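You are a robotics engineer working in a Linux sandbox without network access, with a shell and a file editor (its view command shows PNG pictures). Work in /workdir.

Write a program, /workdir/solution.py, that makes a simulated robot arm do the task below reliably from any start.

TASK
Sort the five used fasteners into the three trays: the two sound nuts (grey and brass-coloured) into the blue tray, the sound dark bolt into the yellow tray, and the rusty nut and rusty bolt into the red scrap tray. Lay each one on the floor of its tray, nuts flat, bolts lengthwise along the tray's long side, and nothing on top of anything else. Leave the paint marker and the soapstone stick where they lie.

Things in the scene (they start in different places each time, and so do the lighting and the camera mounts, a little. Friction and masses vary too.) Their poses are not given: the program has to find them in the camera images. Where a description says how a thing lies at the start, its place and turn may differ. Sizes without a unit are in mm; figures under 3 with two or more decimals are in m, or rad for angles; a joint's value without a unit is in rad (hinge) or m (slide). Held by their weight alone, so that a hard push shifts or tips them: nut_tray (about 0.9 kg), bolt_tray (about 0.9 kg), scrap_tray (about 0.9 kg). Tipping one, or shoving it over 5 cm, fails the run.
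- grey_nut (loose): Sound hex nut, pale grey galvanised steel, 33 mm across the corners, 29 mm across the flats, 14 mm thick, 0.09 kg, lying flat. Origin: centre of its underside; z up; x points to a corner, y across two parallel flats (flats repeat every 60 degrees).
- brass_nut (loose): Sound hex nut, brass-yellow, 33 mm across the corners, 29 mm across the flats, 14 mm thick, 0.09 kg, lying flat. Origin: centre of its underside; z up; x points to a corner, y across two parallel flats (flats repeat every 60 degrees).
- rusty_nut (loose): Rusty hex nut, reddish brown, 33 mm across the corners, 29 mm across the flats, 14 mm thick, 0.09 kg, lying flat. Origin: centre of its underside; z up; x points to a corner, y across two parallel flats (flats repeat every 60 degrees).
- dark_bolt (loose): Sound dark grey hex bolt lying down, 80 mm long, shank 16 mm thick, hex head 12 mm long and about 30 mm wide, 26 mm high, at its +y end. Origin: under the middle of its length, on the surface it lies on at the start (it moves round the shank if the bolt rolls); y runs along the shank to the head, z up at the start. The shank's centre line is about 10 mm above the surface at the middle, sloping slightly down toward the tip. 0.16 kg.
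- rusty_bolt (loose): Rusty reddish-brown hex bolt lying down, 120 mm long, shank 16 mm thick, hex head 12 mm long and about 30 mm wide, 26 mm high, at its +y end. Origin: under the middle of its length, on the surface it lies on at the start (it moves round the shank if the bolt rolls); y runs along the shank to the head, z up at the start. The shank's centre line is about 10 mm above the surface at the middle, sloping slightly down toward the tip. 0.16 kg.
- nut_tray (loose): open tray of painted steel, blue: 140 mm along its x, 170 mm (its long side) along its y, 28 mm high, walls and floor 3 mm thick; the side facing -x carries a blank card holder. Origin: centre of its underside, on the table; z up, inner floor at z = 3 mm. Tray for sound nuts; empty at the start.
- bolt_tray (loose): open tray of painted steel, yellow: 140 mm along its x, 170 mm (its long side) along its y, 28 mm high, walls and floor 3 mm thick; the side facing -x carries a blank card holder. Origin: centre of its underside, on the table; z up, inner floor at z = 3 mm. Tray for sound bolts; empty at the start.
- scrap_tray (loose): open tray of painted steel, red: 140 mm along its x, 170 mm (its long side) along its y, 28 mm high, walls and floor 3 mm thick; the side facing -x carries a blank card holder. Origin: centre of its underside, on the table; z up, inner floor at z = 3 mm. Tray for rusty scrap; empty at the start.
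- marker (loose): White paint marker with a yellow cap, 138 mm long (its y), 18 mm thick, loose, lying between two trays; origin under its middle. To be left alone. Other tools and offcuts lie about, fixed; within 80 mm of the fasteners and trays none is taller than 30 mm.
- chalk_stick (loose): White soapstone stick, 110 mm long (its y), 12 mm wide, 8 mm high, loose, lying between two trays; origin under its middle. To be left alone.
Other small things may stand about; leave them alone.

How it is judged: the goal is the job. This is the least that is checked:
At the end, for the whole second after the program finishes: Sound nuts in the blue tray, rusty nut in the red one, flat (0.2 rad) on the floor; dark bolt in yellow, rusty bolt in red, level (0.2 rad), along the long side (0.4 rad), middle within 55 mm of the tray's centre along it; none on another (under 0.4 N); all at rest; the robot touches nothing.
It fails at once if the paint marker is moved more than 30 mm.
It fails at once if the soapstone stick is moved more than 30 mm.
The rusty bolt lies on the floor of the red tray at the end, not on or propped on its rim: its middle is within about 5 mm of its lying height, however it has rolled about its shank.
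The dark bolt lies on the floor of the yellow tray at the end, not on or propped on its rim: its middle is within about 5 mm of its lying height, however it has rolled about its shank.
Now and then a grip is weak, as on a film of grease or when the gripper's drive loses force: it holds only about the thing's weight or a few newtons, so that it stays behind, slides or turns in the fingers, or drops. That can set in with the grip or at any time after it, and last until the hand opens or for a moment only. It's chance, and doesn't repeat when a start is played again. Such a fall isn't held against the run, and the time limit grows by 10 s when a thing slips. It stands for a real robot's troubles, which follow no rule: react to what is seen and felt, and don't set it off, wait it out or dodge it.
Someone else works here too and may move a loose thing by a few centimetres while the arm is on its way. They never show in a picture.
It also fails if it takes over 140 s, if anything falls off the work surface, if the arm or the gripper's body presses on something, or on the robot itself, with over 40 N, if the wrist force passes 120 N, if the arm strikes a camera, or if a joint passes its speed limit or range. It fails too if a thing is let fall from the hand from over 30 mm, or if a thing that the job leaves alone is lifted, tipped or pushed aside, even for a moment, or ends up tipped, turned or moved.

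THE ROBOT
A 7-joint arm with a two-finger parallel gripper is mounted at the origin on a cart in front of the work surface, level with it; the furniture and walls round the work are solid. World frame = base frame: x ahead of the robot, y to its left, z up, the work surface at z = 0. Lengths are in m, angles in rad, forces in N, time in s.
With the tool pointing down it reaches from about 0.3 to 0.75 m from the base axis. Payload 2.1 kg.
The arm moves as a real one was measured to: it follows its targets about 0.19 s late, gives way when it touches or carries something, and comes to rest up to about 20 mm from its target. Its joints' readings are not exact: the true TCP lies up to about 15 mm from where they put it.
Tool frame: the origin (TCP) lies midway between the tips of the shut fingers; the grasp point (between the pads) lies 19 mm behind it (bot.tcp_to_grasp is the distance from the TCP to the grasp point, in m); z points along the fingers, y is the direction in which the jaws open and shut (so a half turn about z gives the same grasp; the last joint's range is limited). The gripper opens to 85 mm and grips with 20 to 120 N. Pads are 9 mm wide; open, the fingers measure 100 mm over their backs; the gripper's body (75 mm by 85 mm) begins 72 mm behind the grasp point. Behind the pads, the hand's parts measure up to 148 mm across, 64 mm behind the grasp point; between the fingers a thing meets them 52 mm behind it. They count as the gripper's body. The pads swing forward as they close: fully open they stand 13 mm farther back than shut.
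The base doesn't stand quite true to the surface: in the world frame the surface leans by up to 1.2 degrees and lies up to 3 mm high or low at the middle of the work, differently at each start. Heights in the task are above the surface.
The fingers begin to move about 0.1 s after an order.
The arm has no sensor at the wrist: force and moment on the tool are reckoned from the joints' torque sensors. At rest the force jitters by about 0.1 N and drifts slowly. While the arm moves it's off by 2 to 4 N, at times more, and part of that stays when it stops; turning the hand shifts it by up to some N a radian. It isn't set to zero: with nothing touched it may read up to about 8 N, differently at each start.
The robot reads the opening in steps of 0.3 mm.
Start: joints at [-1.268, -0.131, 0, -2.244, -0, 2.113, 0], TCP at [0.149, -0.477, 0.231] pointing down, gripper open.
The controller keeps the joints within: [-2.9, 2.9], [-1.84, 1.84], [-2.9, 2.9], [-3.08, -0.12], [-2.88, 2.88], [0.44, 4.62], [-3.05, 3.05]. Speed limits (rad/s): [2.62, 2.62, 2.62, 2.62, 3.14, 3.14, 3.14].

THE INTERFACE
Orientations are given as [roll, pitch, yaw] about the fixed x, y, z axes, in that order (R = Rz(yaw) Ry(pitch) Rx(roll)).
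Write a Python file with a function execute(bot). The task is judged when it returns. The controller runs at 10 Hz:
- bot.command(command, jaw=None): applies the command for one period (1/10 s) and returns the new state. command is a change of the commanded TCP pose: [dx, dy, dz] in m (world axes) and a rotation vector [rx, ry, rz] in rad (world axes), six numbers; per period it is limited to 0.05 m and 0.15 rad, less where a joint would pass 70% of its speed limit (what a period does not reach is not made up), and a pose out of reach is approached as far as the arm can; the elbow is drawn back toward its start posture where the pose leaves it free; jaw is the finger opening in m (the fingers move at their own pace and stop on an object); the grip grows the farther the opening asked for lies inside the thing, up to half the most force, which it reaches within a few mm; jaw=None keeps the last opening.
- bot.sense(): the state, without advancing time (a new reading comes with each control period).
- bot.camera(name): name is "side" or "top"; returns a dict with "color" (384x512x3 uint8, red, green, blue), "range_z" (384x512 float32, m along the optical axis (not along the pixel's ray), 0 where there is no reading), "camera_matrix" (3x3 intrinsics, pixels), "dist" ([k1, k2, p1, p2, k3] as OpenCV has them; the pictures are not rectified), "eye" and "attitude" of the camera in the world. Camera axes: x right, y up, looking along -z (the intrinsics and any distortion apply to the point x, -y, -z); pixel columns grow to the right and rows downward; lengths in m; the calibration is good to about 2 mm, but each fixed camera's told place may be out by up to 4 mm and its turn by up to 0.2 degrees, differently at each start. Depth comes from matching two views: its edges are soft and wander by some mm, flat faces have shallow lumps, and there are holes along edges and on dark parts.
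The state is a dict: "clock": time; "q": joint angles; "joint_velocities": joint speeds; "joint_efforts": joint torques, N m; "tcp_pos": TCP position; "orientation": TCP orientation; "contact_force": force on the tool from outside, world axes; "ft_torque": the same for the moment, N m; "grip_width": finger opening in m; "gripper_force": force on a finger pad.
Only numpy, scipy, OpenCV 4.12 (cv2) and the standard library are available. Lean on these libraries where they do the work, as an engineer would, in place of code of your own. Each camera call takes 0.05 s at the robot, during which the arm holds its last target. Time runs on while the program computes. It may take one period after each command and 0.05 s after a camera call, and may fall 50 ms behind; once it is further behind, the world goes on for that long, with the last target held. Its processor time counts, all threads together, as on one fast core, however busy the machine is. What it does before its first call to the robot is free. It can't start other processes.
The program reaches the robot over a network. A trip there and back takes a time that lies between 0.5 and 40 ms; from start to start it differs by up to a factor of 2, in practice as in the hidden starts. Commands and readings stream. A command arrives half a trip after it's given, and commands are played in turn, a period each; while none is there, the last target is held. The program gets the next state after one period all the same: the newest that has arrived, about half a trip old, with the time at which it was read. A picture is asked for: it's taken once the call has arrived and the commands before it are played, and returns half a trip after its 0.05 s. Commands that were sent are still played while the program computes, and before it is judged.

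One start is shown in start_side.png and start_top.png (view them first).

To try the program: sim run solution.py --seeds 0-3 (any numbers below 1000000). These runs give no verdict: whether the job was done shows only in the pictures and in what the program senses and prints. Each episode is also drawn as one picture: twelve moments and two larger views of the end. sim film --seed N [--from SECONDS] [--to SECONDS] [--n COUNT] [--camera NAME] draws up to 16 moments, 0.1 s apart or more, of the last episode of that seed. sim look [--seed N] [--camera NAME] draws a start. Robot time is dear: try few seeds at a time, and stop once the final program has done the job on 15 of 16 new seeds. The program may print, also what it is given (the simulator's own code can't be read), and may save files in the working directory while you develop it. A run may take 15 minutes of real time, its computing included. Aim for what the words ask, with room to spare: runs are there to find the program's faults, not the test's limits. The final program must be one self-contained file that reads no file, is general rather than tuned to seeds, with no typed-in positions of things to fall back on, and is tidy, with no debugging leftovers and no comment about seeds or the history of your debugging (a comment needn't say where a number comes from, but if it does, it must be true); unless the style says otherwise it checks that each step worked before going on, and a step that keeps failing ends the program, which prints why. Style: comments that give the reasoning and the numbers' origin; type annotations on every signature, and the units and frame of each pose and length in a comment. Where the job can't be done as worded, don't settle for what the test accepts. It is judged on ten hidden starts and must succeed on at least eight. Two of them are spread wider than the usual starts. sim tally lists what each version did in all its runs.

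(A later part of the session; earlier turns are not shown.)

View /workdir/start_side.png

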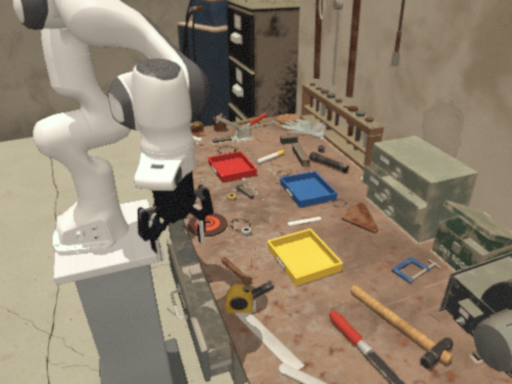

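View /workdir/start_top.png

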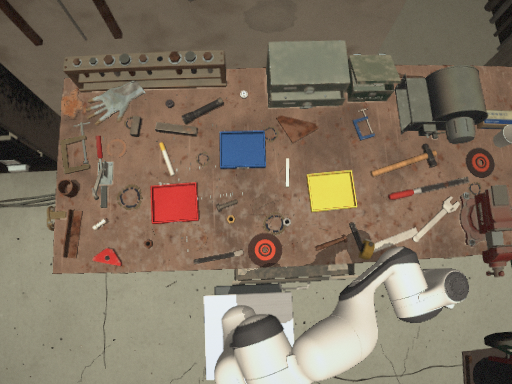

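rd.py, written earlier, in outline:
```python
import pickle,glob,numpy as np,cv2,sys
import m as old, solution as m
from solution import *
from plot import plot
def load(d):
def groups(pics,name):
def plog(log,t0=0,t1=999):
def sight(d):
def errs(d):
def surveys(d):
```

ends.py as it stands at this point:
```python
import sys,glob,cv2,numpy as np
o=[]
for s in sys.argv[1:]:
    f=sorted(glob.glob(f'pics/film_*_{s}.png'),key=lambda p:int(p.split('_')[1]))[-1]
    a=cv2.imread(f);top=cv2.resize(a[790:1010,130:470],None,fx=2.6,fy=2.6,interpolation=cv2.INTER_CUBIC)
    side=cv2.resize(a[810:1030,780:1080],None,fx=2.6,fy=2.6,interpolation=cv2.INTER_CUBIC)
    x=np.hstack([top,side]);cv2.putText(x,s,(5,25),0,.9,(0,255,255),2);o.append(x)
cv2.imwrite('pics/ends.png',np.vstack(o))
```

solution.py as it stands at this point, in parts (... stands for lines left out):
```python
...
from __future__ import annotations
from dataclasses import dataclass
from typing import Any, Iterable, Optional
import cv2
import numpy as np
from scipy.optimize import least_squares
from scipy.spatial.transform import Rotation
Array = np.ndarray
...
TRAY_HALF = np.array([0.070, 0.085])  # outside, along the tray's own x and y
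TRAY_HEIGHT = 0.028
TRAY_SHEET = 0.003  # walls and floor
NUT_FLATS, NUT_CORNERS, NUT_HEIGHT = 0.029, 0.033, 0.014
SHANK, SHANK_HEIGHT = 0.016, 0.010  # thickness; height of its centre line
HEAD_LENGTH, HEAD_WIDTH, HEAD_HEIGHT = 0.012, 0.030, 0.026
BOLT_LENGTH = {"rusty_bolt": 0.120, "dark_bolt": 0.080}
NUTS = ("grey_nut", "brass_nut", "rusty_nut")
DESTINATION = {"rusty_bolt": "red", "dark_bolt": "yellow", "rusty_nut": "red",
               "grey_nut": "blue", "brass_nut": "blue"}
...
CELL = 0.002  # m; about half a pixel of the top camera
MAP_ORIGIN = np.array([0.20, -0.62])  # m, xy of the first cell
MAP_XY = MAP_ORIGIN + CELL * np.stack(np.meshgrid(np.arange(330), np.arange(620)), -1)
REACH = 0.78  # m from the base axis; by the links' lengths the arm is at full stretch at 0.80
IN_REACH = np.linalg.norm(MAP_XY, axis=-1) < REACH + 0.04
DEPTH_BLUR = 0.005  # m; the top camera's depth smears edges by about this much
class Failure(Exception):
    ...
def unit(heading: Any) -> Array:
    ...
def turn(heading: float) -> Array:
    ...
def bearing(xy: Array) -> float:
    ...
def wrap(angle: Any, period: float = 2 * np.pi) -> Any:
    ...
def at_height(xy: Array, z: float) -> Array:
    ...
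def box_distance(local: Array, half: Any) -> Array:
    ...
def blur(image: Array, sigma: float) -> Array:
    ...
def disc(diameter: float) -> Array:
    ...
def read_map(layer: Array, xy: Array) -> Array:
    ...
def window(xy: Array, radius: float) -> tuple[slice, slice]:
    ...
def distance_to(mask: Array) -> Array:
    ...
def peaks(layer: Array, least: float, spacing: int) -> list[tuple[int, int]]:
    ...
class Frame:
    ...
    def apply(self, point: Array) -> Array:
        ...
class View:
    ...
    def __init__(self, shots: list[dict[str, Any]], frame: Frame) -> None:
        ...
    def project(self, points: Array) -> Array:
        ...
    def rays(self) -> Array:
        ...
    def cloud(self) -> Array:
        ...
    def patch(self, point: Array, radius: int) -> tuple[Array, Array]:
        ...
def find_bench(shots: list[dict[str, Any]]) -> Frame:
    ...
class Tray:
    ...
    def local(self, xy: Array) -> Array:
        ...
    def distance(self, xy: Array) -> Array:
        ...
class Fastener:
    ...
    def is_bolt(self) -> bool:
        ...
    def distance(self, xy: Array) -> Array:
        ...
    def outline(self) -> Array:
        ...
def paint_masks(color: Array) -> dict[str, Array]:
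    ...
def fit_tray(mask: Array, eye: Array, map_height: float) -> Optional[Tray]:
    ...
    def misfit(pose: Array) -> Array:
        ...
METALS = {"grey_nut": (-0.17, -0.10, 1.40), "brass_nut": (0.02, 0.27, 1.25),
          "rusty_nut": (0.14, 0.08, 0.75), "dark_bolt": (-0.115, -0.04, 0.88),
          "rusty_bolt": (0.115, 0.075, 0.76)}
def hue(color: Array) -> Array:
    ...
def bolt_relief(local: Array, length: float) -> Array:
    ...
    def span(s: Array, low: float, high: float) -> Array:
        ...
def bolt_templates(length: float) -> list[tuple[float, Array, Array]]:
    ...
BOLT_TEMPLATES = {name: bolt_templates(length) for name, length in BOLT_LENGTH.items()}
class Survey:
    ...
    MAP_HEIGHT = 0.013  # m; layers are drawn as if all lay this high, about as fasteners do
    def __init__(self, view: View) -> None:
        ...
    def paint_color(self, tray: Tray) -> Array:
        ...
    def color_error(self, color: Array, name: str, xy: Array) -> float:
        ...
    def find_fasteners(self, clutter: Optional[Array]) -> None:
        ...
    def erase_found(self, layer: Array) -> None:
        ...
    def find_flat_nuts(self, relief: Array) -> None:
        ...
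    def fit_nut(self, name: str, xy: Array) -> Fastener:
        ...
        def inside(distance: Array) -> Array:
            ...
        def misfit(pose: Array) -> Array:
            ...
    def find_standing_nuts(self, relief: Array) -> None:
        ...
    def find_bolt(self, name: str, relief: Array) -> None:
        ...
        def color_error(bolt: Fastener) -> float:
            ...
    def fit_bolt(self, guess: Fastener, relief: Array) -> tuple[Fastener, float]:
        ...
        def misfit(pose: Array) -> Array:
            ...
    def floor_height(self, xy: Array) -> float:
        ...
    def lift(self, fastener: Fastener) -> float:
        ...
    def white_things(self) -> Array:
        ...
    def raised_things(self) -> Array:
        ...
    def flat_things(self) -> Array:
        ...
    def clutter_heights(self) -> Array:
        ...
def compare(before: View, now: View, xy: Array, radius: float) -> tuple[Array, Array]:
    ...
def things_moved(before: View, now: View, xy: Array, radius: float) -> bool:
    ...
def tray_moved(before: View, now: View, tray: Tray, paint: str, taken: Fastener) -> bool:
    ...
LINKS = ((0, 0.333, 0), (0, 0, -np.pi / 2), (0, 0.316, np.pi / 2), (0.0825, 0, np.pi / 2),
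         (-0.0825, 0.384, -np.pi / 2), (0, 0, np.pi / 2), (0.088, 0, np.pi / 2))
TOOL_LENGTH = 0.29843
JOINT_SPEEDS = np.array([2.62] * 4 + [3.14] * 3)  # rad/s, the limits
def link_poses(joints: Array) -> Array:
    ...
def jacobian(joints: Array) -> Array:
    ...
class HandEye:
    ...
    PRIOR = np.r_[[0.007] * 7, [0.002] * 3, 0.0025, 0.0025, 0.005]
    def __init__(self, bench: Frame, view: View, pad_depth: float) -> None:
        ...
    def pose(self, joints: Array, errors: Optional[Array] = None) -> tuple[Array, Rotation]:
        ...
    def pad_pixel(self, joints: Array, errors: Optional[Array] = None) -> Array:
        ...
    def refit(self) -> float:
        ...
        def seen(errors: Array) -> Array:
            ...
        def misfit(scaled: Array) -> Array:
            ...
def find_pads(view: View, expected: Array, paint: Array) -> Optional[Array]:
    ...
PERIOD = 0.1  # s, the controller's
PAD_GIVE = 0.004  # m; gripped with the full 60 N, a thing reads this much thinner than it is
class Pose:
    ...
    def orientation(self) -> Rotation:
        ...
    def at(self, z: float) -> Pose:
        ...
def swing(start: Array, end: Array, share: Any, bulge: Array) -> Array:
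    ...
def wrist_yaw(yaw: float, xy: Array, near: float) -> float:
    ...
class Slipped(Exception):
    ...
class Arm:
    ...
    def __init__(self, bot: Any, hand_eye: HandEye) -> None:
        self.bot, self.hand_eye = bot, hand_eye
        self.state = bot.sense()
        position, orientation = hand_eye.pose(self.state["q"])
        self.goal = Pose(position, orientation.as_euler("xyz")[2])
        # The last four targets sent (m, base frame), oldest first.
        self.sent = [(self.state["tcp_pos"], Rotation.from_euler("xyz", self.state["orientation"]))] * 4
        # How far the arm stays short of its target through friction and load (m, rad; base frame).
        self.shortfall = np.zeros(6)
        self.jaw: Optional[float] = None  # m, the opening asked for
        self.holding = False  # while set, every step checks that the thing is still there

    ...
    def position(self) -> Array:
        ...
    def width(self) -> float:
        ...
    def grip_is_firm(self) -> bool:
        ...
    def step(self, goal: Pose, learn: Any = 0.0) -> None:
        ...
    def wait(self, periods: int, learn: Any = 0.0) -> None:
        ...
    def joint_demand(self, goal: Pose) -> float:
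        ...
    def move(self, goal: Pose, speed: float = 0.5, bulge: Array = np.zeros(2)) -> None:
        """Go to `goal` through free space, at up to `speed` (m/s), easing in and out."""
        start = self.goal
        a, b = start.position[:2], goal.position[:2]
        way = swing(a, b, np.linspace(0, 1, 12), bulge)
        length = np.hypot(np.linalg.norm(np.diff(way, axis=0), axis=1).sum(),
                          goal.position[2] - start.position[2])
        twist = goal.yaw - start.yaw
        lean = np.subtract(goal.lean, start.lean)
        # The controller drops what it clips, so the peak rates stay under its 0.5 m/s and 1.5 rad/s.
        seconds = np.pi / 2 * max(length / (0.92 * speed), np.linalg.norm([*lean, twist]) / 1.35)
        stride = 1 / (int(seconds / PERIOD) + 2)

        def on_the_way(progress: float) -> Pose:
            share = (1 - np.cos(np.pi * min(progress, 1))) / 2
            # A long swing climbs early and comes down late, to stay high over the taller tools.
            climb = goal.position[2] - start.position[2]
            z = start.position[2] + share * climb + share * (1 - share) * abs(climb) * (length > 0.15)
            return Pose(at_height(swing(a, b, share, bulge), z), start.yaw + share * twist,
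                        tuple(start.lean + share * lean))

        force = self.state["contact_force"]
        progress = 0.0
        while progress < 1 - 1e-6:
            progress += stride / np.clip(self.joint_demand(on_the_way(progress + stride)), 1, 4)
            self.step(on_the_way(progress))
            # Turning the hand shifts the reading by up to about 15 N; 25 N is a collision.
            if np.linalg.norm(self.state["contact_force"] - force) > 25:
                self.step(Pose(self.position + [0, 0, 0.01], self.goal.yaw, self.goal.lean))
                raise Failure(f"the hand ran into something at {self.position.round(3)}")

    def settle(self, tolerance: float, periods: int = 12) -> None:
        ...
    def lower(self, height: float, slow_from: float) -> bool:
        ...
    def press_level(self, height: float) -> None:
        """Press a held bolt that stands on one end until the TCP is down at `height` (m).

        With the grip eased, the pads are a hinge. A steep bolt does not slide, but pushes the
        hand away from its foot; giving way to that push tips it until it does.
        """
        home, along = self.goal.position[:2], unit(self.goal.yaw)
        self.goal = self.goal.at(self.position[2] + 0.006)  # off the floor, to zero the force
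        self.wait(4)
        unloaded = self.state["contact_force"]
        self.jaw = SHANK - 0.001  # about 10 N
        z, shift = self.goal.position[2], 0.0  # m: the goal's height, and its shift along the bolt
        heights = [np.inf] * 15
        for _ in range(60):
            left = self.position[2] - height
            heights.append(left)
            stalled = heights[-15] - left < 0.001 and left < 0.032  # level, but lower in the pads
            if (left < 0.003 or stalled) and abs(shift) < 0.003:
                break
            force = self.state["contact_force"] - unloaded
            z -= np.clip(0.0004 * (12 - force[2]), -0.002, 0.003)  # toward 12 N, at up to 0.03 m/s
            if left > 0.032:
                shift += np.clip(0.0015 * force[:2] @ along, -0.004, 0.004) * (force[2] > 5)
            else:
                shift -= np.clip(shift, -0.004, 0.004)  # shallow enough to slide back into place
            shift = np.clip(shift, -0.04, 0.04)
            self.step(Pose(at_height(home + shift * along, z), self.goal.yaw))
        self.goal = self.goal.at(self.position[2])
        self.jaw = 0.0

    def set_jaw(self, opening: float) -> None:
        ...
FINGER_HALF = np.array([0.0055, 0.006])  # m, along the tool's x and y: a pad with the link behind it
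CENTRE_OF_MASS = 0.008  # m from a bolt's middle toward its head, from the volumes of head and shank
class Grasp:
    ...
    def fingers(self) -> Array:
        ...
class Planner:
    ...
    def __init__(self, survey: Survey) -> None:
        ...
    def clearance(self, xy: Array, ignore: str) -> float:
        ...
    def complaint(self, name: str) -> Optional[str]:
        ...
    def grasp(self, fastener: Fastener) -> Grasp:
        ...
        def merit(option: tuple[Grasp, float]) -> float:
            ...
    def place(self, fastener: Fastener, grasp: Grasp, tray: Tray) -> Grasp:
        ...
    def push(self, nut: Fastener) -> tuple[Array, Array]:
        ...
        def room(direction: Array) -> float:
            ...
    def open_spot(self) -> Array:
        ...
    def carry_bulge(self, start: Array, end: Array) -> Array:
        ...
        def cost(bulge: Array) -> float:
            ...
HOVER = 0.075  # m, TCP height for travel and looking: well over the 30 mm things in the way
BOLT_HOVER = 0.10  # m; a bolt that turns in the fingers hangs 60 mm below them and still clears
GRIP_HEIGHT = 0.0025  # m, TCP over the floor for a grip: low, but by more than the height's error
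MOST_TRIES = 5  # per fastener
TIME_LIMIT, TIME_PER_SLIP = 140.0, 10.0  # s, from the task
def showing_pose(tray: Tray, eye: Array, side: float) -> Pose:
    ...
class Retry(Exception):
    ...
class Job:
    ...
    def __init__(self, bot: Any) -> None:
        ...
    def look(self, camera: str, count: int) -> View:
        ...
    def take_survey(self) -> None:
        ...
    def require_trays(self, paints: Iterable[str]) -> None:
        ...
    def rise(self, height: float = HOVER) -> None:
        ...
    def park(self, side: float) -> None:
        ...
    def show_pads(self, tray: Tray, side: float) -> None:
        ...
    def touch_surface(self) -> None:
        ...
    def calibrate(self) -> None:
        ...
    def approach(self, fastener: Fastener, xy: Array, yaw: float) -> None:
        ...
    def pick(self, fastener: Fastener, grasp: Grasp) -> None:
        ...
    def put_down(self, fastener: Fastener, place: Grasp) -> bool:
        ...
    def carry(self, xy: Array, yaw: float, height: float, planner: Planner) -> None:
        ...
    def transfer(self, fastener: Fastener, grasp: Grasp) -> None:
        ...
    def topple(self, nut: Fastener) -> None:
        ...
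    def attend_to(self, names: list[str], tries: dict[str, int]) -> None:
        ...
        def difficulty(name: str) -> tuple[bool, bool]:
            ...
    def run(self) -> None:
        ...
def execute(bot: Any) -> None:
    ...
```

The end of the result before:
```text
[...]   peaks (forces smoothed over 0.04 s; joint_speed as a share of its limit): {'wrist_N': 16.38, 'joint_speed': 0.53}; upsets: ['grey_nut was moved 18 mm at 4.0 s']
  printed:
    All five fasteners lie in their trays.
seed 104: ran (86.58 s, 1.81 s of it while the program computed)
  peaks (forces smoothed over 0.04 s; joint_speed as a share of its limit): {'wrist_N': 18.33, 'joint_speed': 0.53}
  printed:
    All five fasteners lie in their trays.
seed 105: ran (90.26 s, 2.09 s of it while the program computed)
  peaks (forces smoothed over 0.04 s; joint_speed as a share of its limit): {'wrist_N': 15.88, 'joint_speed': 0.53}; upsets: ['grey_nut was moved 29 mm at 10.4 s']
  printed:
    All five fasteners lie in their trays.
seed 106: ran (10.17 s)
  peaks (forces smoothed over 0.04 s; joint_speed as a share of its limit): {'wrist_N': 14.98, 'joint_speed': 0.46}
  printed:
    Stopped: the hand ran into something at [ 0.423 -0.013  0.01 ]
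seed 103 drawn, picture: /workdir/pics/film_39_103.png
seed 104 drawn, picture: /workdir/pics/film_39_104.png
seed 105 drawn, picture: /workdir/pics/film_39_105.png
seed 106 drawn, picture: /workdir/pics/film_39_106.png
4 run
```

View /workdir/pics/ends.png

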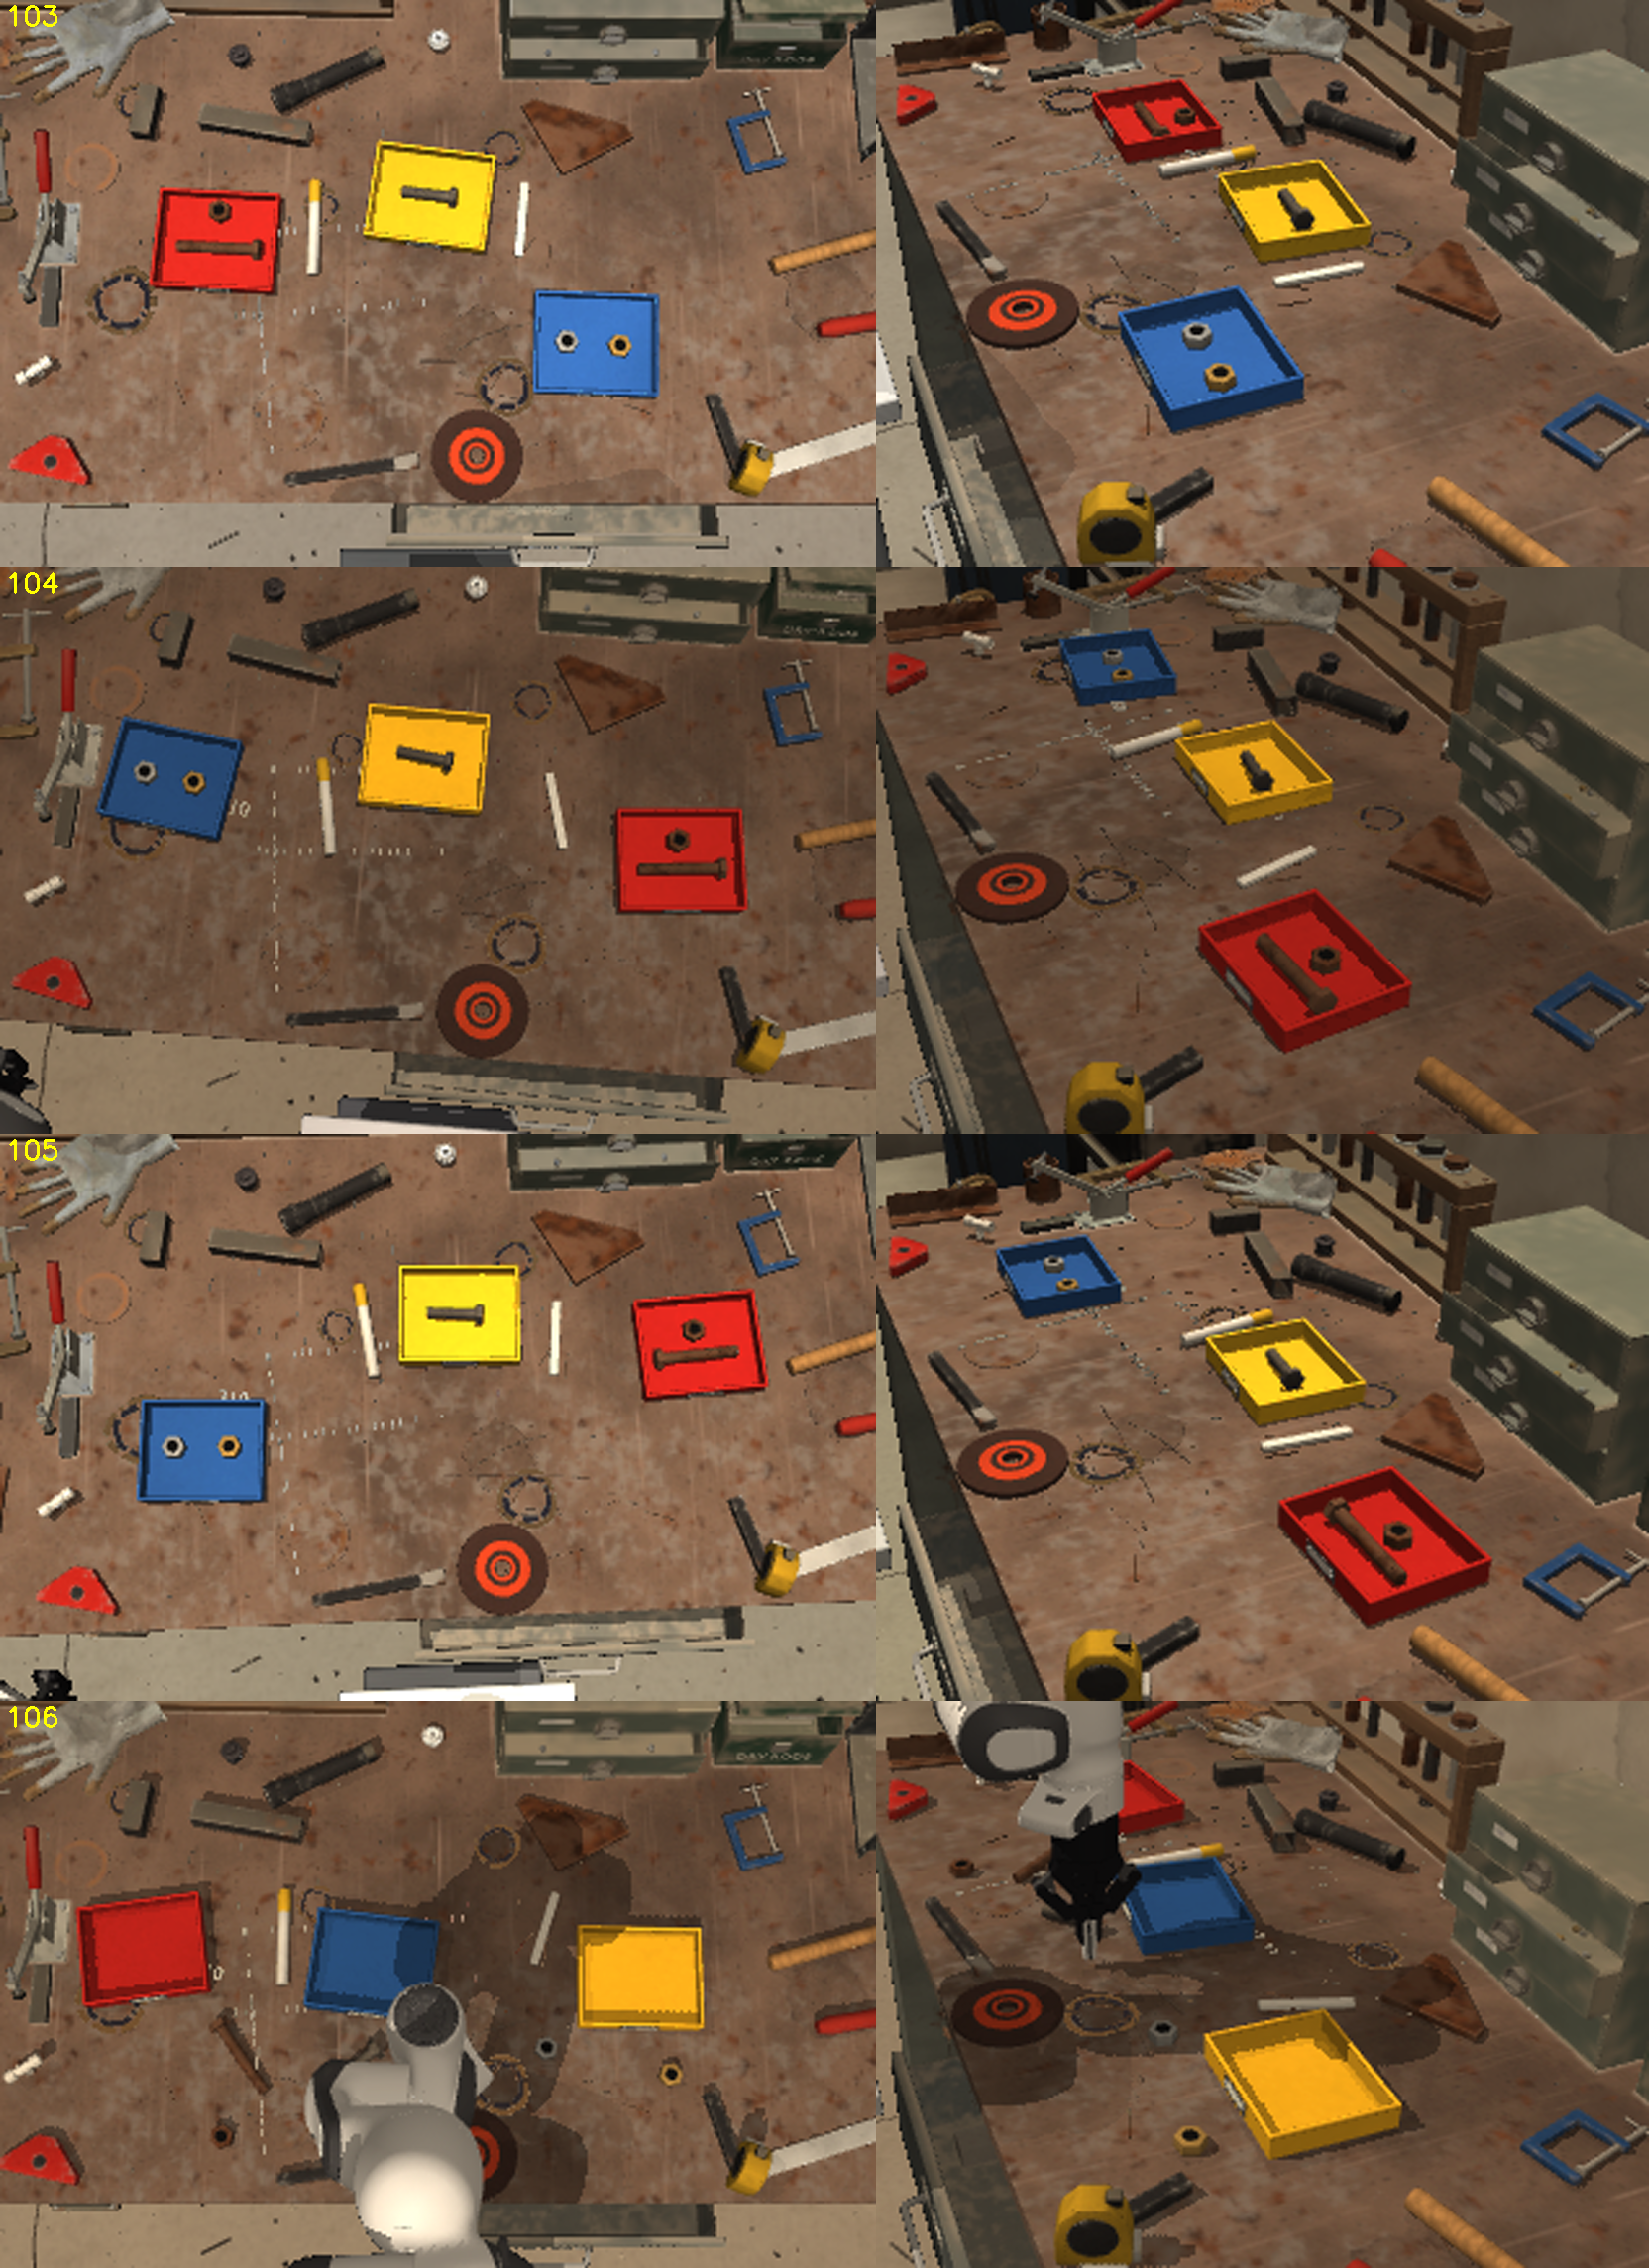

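```bash
cd /workdir && cat harness.py dev.py; cat > fg.py <<'E'
from rd import *
import glob
for d in sorted(glob.glob('data/r*')):
    try: log,ev,si,to=pickle.load(open(d+'/log.pkl','rb'))
    except Exception as e: continue
    F=np.array([l[2]['contact_force'] for l in log]);z=np.array([l[2]['tcp_pos'][2] for l in log]);t=np.array([l[2]['clock'] for l in log])
    free=z>.05
    # largest change within 3 s in free space, and largest change within 1.2 s from a low pose
    a=max(np.linalg.norm(F[i:i+30][free[i:i+30]]-F[i],axis=1).max() for i in range(len(F)) if free[i])
    b=max((np.linalg.norm(F[i:i+12]-F[i],axis=1).max(),t[i]) for i in range(len(F)) if not free[i])
    print(d,'abs free',np.linalg.norm(F[free],axis=1).max().round(1),'change free',a.round(1),'change from low',np.round(b,1))
E
python fg.py
```

```text
"""Development harness: records a run of solution.py and prints what it measured."""
import sys,os,pickle,traceback,time
sys.path.insert(0,'/workdir');sys.dont_write_bytecode=True
import numpy as np
import solution as m
np.set_printoptions(precision=3,suppress=True,linewidth=200)
EV=[]
class Rec:
    def __init__(s,b):s.b=b;s.log=[];s.pics=[];s.tcp_to_grasp=b.tcp_to_grasp
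    def sense(s):return s.b.sense()
    def command(s,c,jaw=None):
        r=s.b.command(c,jaw);s.log.append((np.array(c),jaw,r));return r
    def camera(s,n):
        r=s.b.camera(n);s.pics.append((n,len(s.log),r));return r
class Job(m.Job):
    def t(s):return f"{s.arm.state['clock']:5.1f}"
    def calibrate(s):
        super().calibrate();print(s.t(),'cal',len(s.hand_eye.sightings),round(s.hand_eye.refit(),2),(s.hand_eye.errors*1e3).round(1))
    def take_survey(s):
        super().take_survey();EV.append(('survey',s.survey.fasteners,s.survey.trays,s.hand_eye.errors.copy()))
        if len(s.survey.trays)==3:
            c={n:s.planner.complaint(n) for n in m.DESTINATION};c={k:v for k,v in c.items() if v not in(None,'is not in its tray')}
            if c:print(s.t(),c)
    def pick(s,f,g):
        EV.append(('plan',f,g,g));print(s.t(),f.name,f.xy,'open',round(g.opening*1e3),'clear',round(g.clearance*1e3),end=' ')
        super().pick(f,g);a=s.arm;EV.append(('grip',a.state))
        print('| w',round(a.width*1e3,1),'err',((a.position-np.r_[g.xy,0])*1e3).round(1),end=' ')
    def put_down(s,f,p):
        r=super().put_down(f,p);a=s.arm;EV.append(('release',a.state))
        print('| laid',r,'clear',round(p.clearance*1e3),((a.position-np.r_[p.xy,.003])*1e3).round(1));return r
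def run(bot,J=Job):
    r=Rec(bot);job=None
    try:
        job=J(r);job.run();print('DONE')
    except Exception:print(traceback.format_exc())
    d=f'/workdir/data/r{int(time.time()*100)%10**7}';os.mkdir(d);print(d)
    pickle.dump((r.log,EV,job.hand_eye.sightings,job.hand_eye.touches),open(d+'/log.pkl','wb'))
    for i in range(0,len(r.pics),30):pickle.dump(r.pics[i:i+30],open(d+f'/p{i//30}.pkl','wb'))
import sys;sys.path.insert(0,'/workdir');sys.dont_write_bytecode=True
import harness
def execute(bot):harness.run(bot)
data/r2411703 abs free 11.0 change free 10.7 change from low [15.5 32.6]
data/r2436529 abs free 12.8 change free 13.4 change from low [36.5 56.8]
data/r2451769 abs free 5.6 change free 7.2 change from low [20.8 16.5]
data/r2463350 abs free 8.2 change free 10.4 change from low [20.6 16.2]
data/r2467400 abs free 3.8 change free 6.7 change from low [46.  95.3]
data/r2468232 abs free 6.6 change free 7.4 change from low [19.5 15.8]
data/r2617218 abs free 9.2 change free 7.9 change from low [19.8  8.2]
data/r2617659 abs free 8.3 change free 10.1 change from low [20.2  8.6]
data/r2618177 abs free 7.1 change free 10.0 change from low [27.1 55.1]
data/r2644840 abs free 18.6 change free 21.0 change from low [18.5  8.1]
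data/r2686954 abs free 9.2 change free 10.2 change from low [23.7 88.8]
data/r2725567 abs free 7.3 change free 7.6 change from low [21.   8.7]
data/r2736072 abs free 10.7 change free 10.9 change from low [24.7 83.4]
data/r2736608 abs free 7.0 change free 7.7 change from low [18.8  8.3]
data/r2741395 abs free 9.3 change free 8.4 change from low [19.5  8.6]
```

```bash
cd /workdir && python - <<'E'
from rd import *
log,ev,si,to=pickle.load(open('data/r2644840/log.pkl','rb'))
F=np.array([l[2]['contact_force'] for l in log]);z=np.array([l[2]['tcp_pos'][2] for l in log])
n=np.linalg.norm(F,axis=1)*(z>.05);i=n.argmax()
for l in log[i-14:i+10]:
    s=l[2];print(round(s['clock'],1),s['tcp_pos'],s['contact_force'].round(1),s['q'].round(2),round(s['grip_width'],3))
E
```

```text
35.9 [ 0.654 -0.017  0.105] [ 0.3 -1.5 -1.3] [ 0.03  0.45 -0.06 -1.81  0.01  2.28  1.28] 0.015
36.0 [ 0.675 -0.031  0.103] [-0.8 -1.9 -0.8] [ 0.02  0.52 -0.07 -1.71  0.02  2.24  1.32] 0.015
36.1 [ 0.691 -0.041  0.1  ] [ 0.8 -2.2 -2.1] [ 0.01  0.57 -0.07 -1.63  0.03  2.21  1.34] 0.012
36.2 [ 0.701 -0.045  0.097] [ 1.3 -1.9 -0.6] [ 0.    0.61 -0.07 -1.58  0.03  2.2   1.36] 0.012
36.3 [ 0.705 -0.045  0.094] [ 1.2 -2.2 -1.1] [-0.    0.62 -0.07 -1.55  0.03  2.19  1.37] 0.013
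36.4 [ 0.706 -0.045  0.094] [ 0.3 -2.3 -0.7] [ 0.    0.63 -0.07 -1.55  0.03  2.19  1.37] 0.011
36.5 [ 0.706 -0.045  0.095] [ 1.2 -3.7 -2. ] [-0.    0.63 -0.07 -1.54  0.03  2.18  1.38] 0.011
36.6 [ 0.705 -0.044  0.097] [ 1.2 -2.  -2.9] [ 0.    0.63 -0.07 -1.53  0.03  2.16  1.38] 0.011
36.8 [ 0.705 -0.043  0.1  ] [ 0.6 -3.2 -2.3] [-0.    0.63 -0.07 -1.53  0.04  2.15  1.38] 0.011
36.9 [ 0.704 -0.042  0.099] [ 0.1 -3.3 -1.1] [-0.    0.63 -0.07 -1.53  0.04  2.15  1.38] 0.011
37.0 [ 0.703 -0.042  0.096] [ 1.  -2.7 -1. ] [-0.01  0.63 -0.06 -1.53  0.04  2.15  1.38] 0.011
37.1 [ 0.701 -0.042  0.089] [ 0.4 -1.1 -0.8] [-0.01  0.64 -0.06 -1.53  0.04  2.15  1.38] 0.011
37.2 [ 0.698 -0.042  0.079] [ 0.4 -2.5  1.3] [-0.01  0.66 -0.06 -1.53  0.04  2.16  1.38] 0.011
37.3 [ 0.698 -0.042  0.067] [ 1.  -2.7 -0.4] [-0.02  0.67 -0.05 -1.53  0.04  2.18  1.38] 0.011
37.4 [ 0.698 -0.042  0.056] [-2.1 -5.6 17.6] [-0.02  0.69 -0.05 -1.54  0.04  2.2   1.38] 0.011
37.5 [ 0.7   -0.043  0.054] [-2.  -4.  11.6] [-0.02  0.69 -0.05 -1.54  0.04  2.21  1.38] 0.011
37.6 [ 0.701 -0.041  0.056] [ 0.4 -2.7  1.4] [-0.03  0.69 -0.04 -1.54  0.04  2.21  1.38] 0.011
37.7 [ 0.702 -0.04   0.058] [ 1.9 -2.7 -2.5] [-0.03  0.69 -0.04 -1.54  0.04  2.21  1.38] 0.011
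37.8 [ 0.702 -0.039  0.059] [ 1.5 -2.6 -2.6] [-0.03  0.69 -0.04 -1.54  0.04  2.21  1.38] 0.011
37.9 [ 0.702 -0.039  0.059] [ 1.4 -2.8 -2.4] [-0.03  0.69 -0.04 -1.54  0.04  2.21  1.38] 0.011
38.0 [ 0.702 -0.039  0.059] [ 1.5 -2.4 -2.4] [-0.03  0.69 -0.04 -1.54  0.04  2.21  1.38] 0.015
38.1 [ 0.702 -0.039  0.059] [ 1.4 -2.1 -2. ] [-0.03  0.69 -0.04 -1.54  0.04  2.21  1.38] 0.015
38.2 [ 0.701 -0.039  0.058] [ 0.7 -2.4 -1. ] [-0.03  0.69 -0.03 -1.54  0.04  2.21  1.38] 0.015
38.3 [ 0.701 -0.039  0.056] [-0.1 -3.   0.5] [-0.03  0.69 -0.03 -1.54  0.04  2.21  1.38] 0.015
```

```bash
cd /workdir && md5sum solution.py && python - <<'E'
s=open('solution.py').read()
def rep(a,b):
    global s
    assert s.count(a)==1,a
    s=s.replace(a,b)
rep('''        self.jaw: Optional[float] = None  # m, the opening asked for
''','''        self.free_force = self.state["contact_force"]  # N, base frame: as read after the last move
        self.jaw: Optional[float] = None  # m, the opening asked for
''')
rep('''        force = self.state["contact_force"]
        progress = 0.0
''','''        # A move may start from a touch; the reading then falls back to what it was in free space.
        harmless = np.array([self.state["contact_force"], self.free_force])
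        progress = 0.0
''')
rep('''            if np.linalg.norm(self.state["contact_force"] - force) > 25:
''','''            if np.linalg.norm(self.state["contact_force"] - harmless, axis=1).min() > 25:
''')
rep('''                raise Failure(f"the hand ran into something at {self.position.round(3)}")
''','''                raise Failure(f"the hand ran into something at {self.position.round(3)}")
        self.free_force = self.state["contact_force"]
''')
open('solution.py','w').write(s)
E
awk 'length>110' solution.py; md5sum solution.py; sim run solution.py --seeds 106 && python ends.py 106
```

View /workdir/pics/ends.png

```text
ec3df0ad68815f7449d3d321be2b6293  solution.py
4d82046e733170678e63e25953266343  solution.py
seed 106: ran (89.29 s, 2.02 s of it while the program computed)
  peaks (forces smoothed over 0.04 s; joint_speed as a share of its limit): {'wrist_N': 15.07, 'joint_speed': 0.55}
  printed:
    All five fasteners lie in their trays.
seed 106 drawn, picture: /workdir/pics/film_40_106.png
1 run
```

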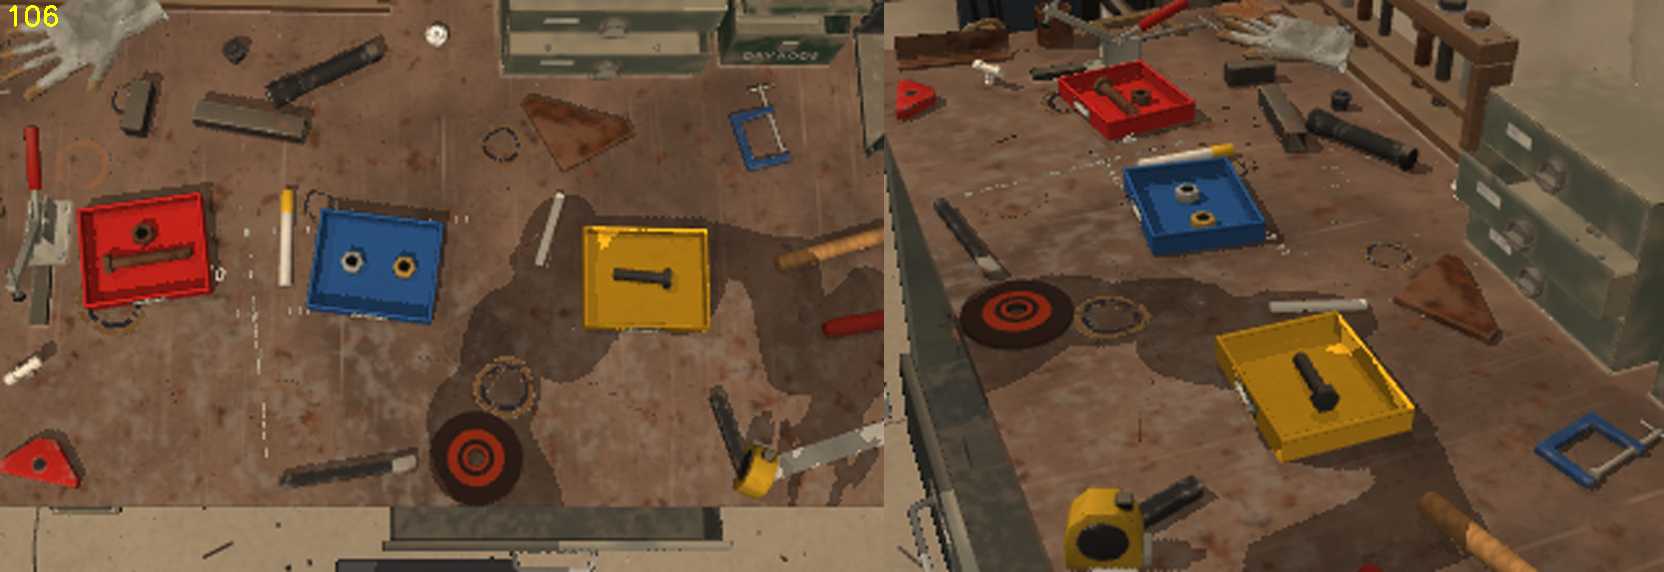

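```bash
cd /workdir && python - <<'E'
import cv2,numpy as np
a=cv2.imread('pics/ends.png').astype(float)[...,::-1]
bench=np.median(a[300:480,60:420].reshape(-1,3),0)
print('bench',bench,'shade',np.median(a[300:340,500:560].reshape(-1,3),0))
for name,p in(('stone',(230,550)),('marker',(250,287))):
    c=a[p[0]-2:p[0]+3,p[1]-1:p[1]+2].mean((0,1));print(name,c,c.mean()/bench.mean(), -np.diff(np.log(c))+np.diff(np.log(bench)))
E
cat > ws.py <<'E'
from rd import *
import glob
for d in sorted(glob.glob('data/r*')):
    try:
        print(d,[int((S.white_things()&(np.abs(MAP_XY[...,1])<.3)&(MAP_XY[...,0]>.38)&(MAP_XY[...,0]<.8)).sum()) for t,S in surveys(d)])
    except Exception as e: print(d,'skip',e)
E
python ws.py
```

```text
bench [117.  87.  65.] shade [76. 56. 42.]
stone [159.53333333 144.86666667 122.86666667] 1.588351920693928 [-0.19982671 -0.12680683]
marker [207.53333333 188.53333333 161.06666667] 2.0711276332094175 [-0.20024867 -0.13406438]
data/r2411703 [906, 913, 905, 907]
data/r2436529 [911, 911, 908, 907, 904, 906]
data/r2451769 [863, 861, 864, 862]
data/r2463350 [898, 904, 903, 905, 893, 904, 909]
data/r2467400 [850, 837, 830, 836, 855, 826, 867, 837]
data/r2468232 [861, 868, 868, 854, 857, 869, 869]
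data/r2617218 [840, 825, 825, 811, 831, 828]
data/r2617659 [879, 876, 877, 871, 876, 877]
data/r2618177 [866, 864, 862, 863, 861, 862]
data/r2644840 [839, 829, 845, 829, 823, 844, 827, 1887]
data/r2686954 [840, 847, 822, 1395, 836, 842, 844, 843, 836, 835]
data/r2725567 [909, 927, 913, 921, 915, 915]
data/r2736072 [843, 823, 825, 852, 842, 864, 843]
data/r2736608 [871, 1938, 871, 875, 1491, 868, 869, 872, 868]
data/r2741395 [875, 875, 877, 859, 857, 866, 871, 860]
```

```bash
cd /workdir && sim run solution.py --seeds 200-203 && python ends.py 200 201 202 203
```

View /workdir/pics/ends.png

```text
seed 200: ran (87.53 s, 1.8 s of it while the program computed)
  peaks (forces smoothed over 0.04 s; joint_speed as a share of its limit): {'wrist_N': 14.9, 'joint_speed': 0.55}
  printed:
    All five fasteners lie in their trays.
seed 201: ran (91.12 s, 1.83 s of it while the program computed)
  peaks (forces smoothed over 0.04 s; joint_speed as a share of its limit): {'wrist_N': 15.97, 'joint_speed': 0.52}
  printed:
    All five fasteners lie in their trays.
seed 202: ran (86.11 s, 1.75 s of it while the program computed)
  peaks (forces smoothed over 0.04 s; joint_speed as a share of its limit): {'wrist_N': 11.85, 'joint_speed': 0.55}
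  printed:
    All five fasteners lie in their trays.
seed 203: ran (88.09 s, 1.72 s of it while the program computed)
  peaks (forces smoothed over 0.04 s; joint_speed as a share of its limit): {'wrist_N': 14.75, 'joint_speed': 0.48}; upsets: ['grey_nut was moved 23 mm at 3.7 s']
  printed:
    All five fasteners lie in their trays.
seed 200 drawn, picture: /workdir/pics/film_44_200.png
seed 201 drawn, picture: /workdir/pics/film_44_201.png
seed 202 drawn, picture: /workdir/pics/film_44_202.png
seed 203 drawn, picture: /workdir/pics/film_44_203.png
4 run
```

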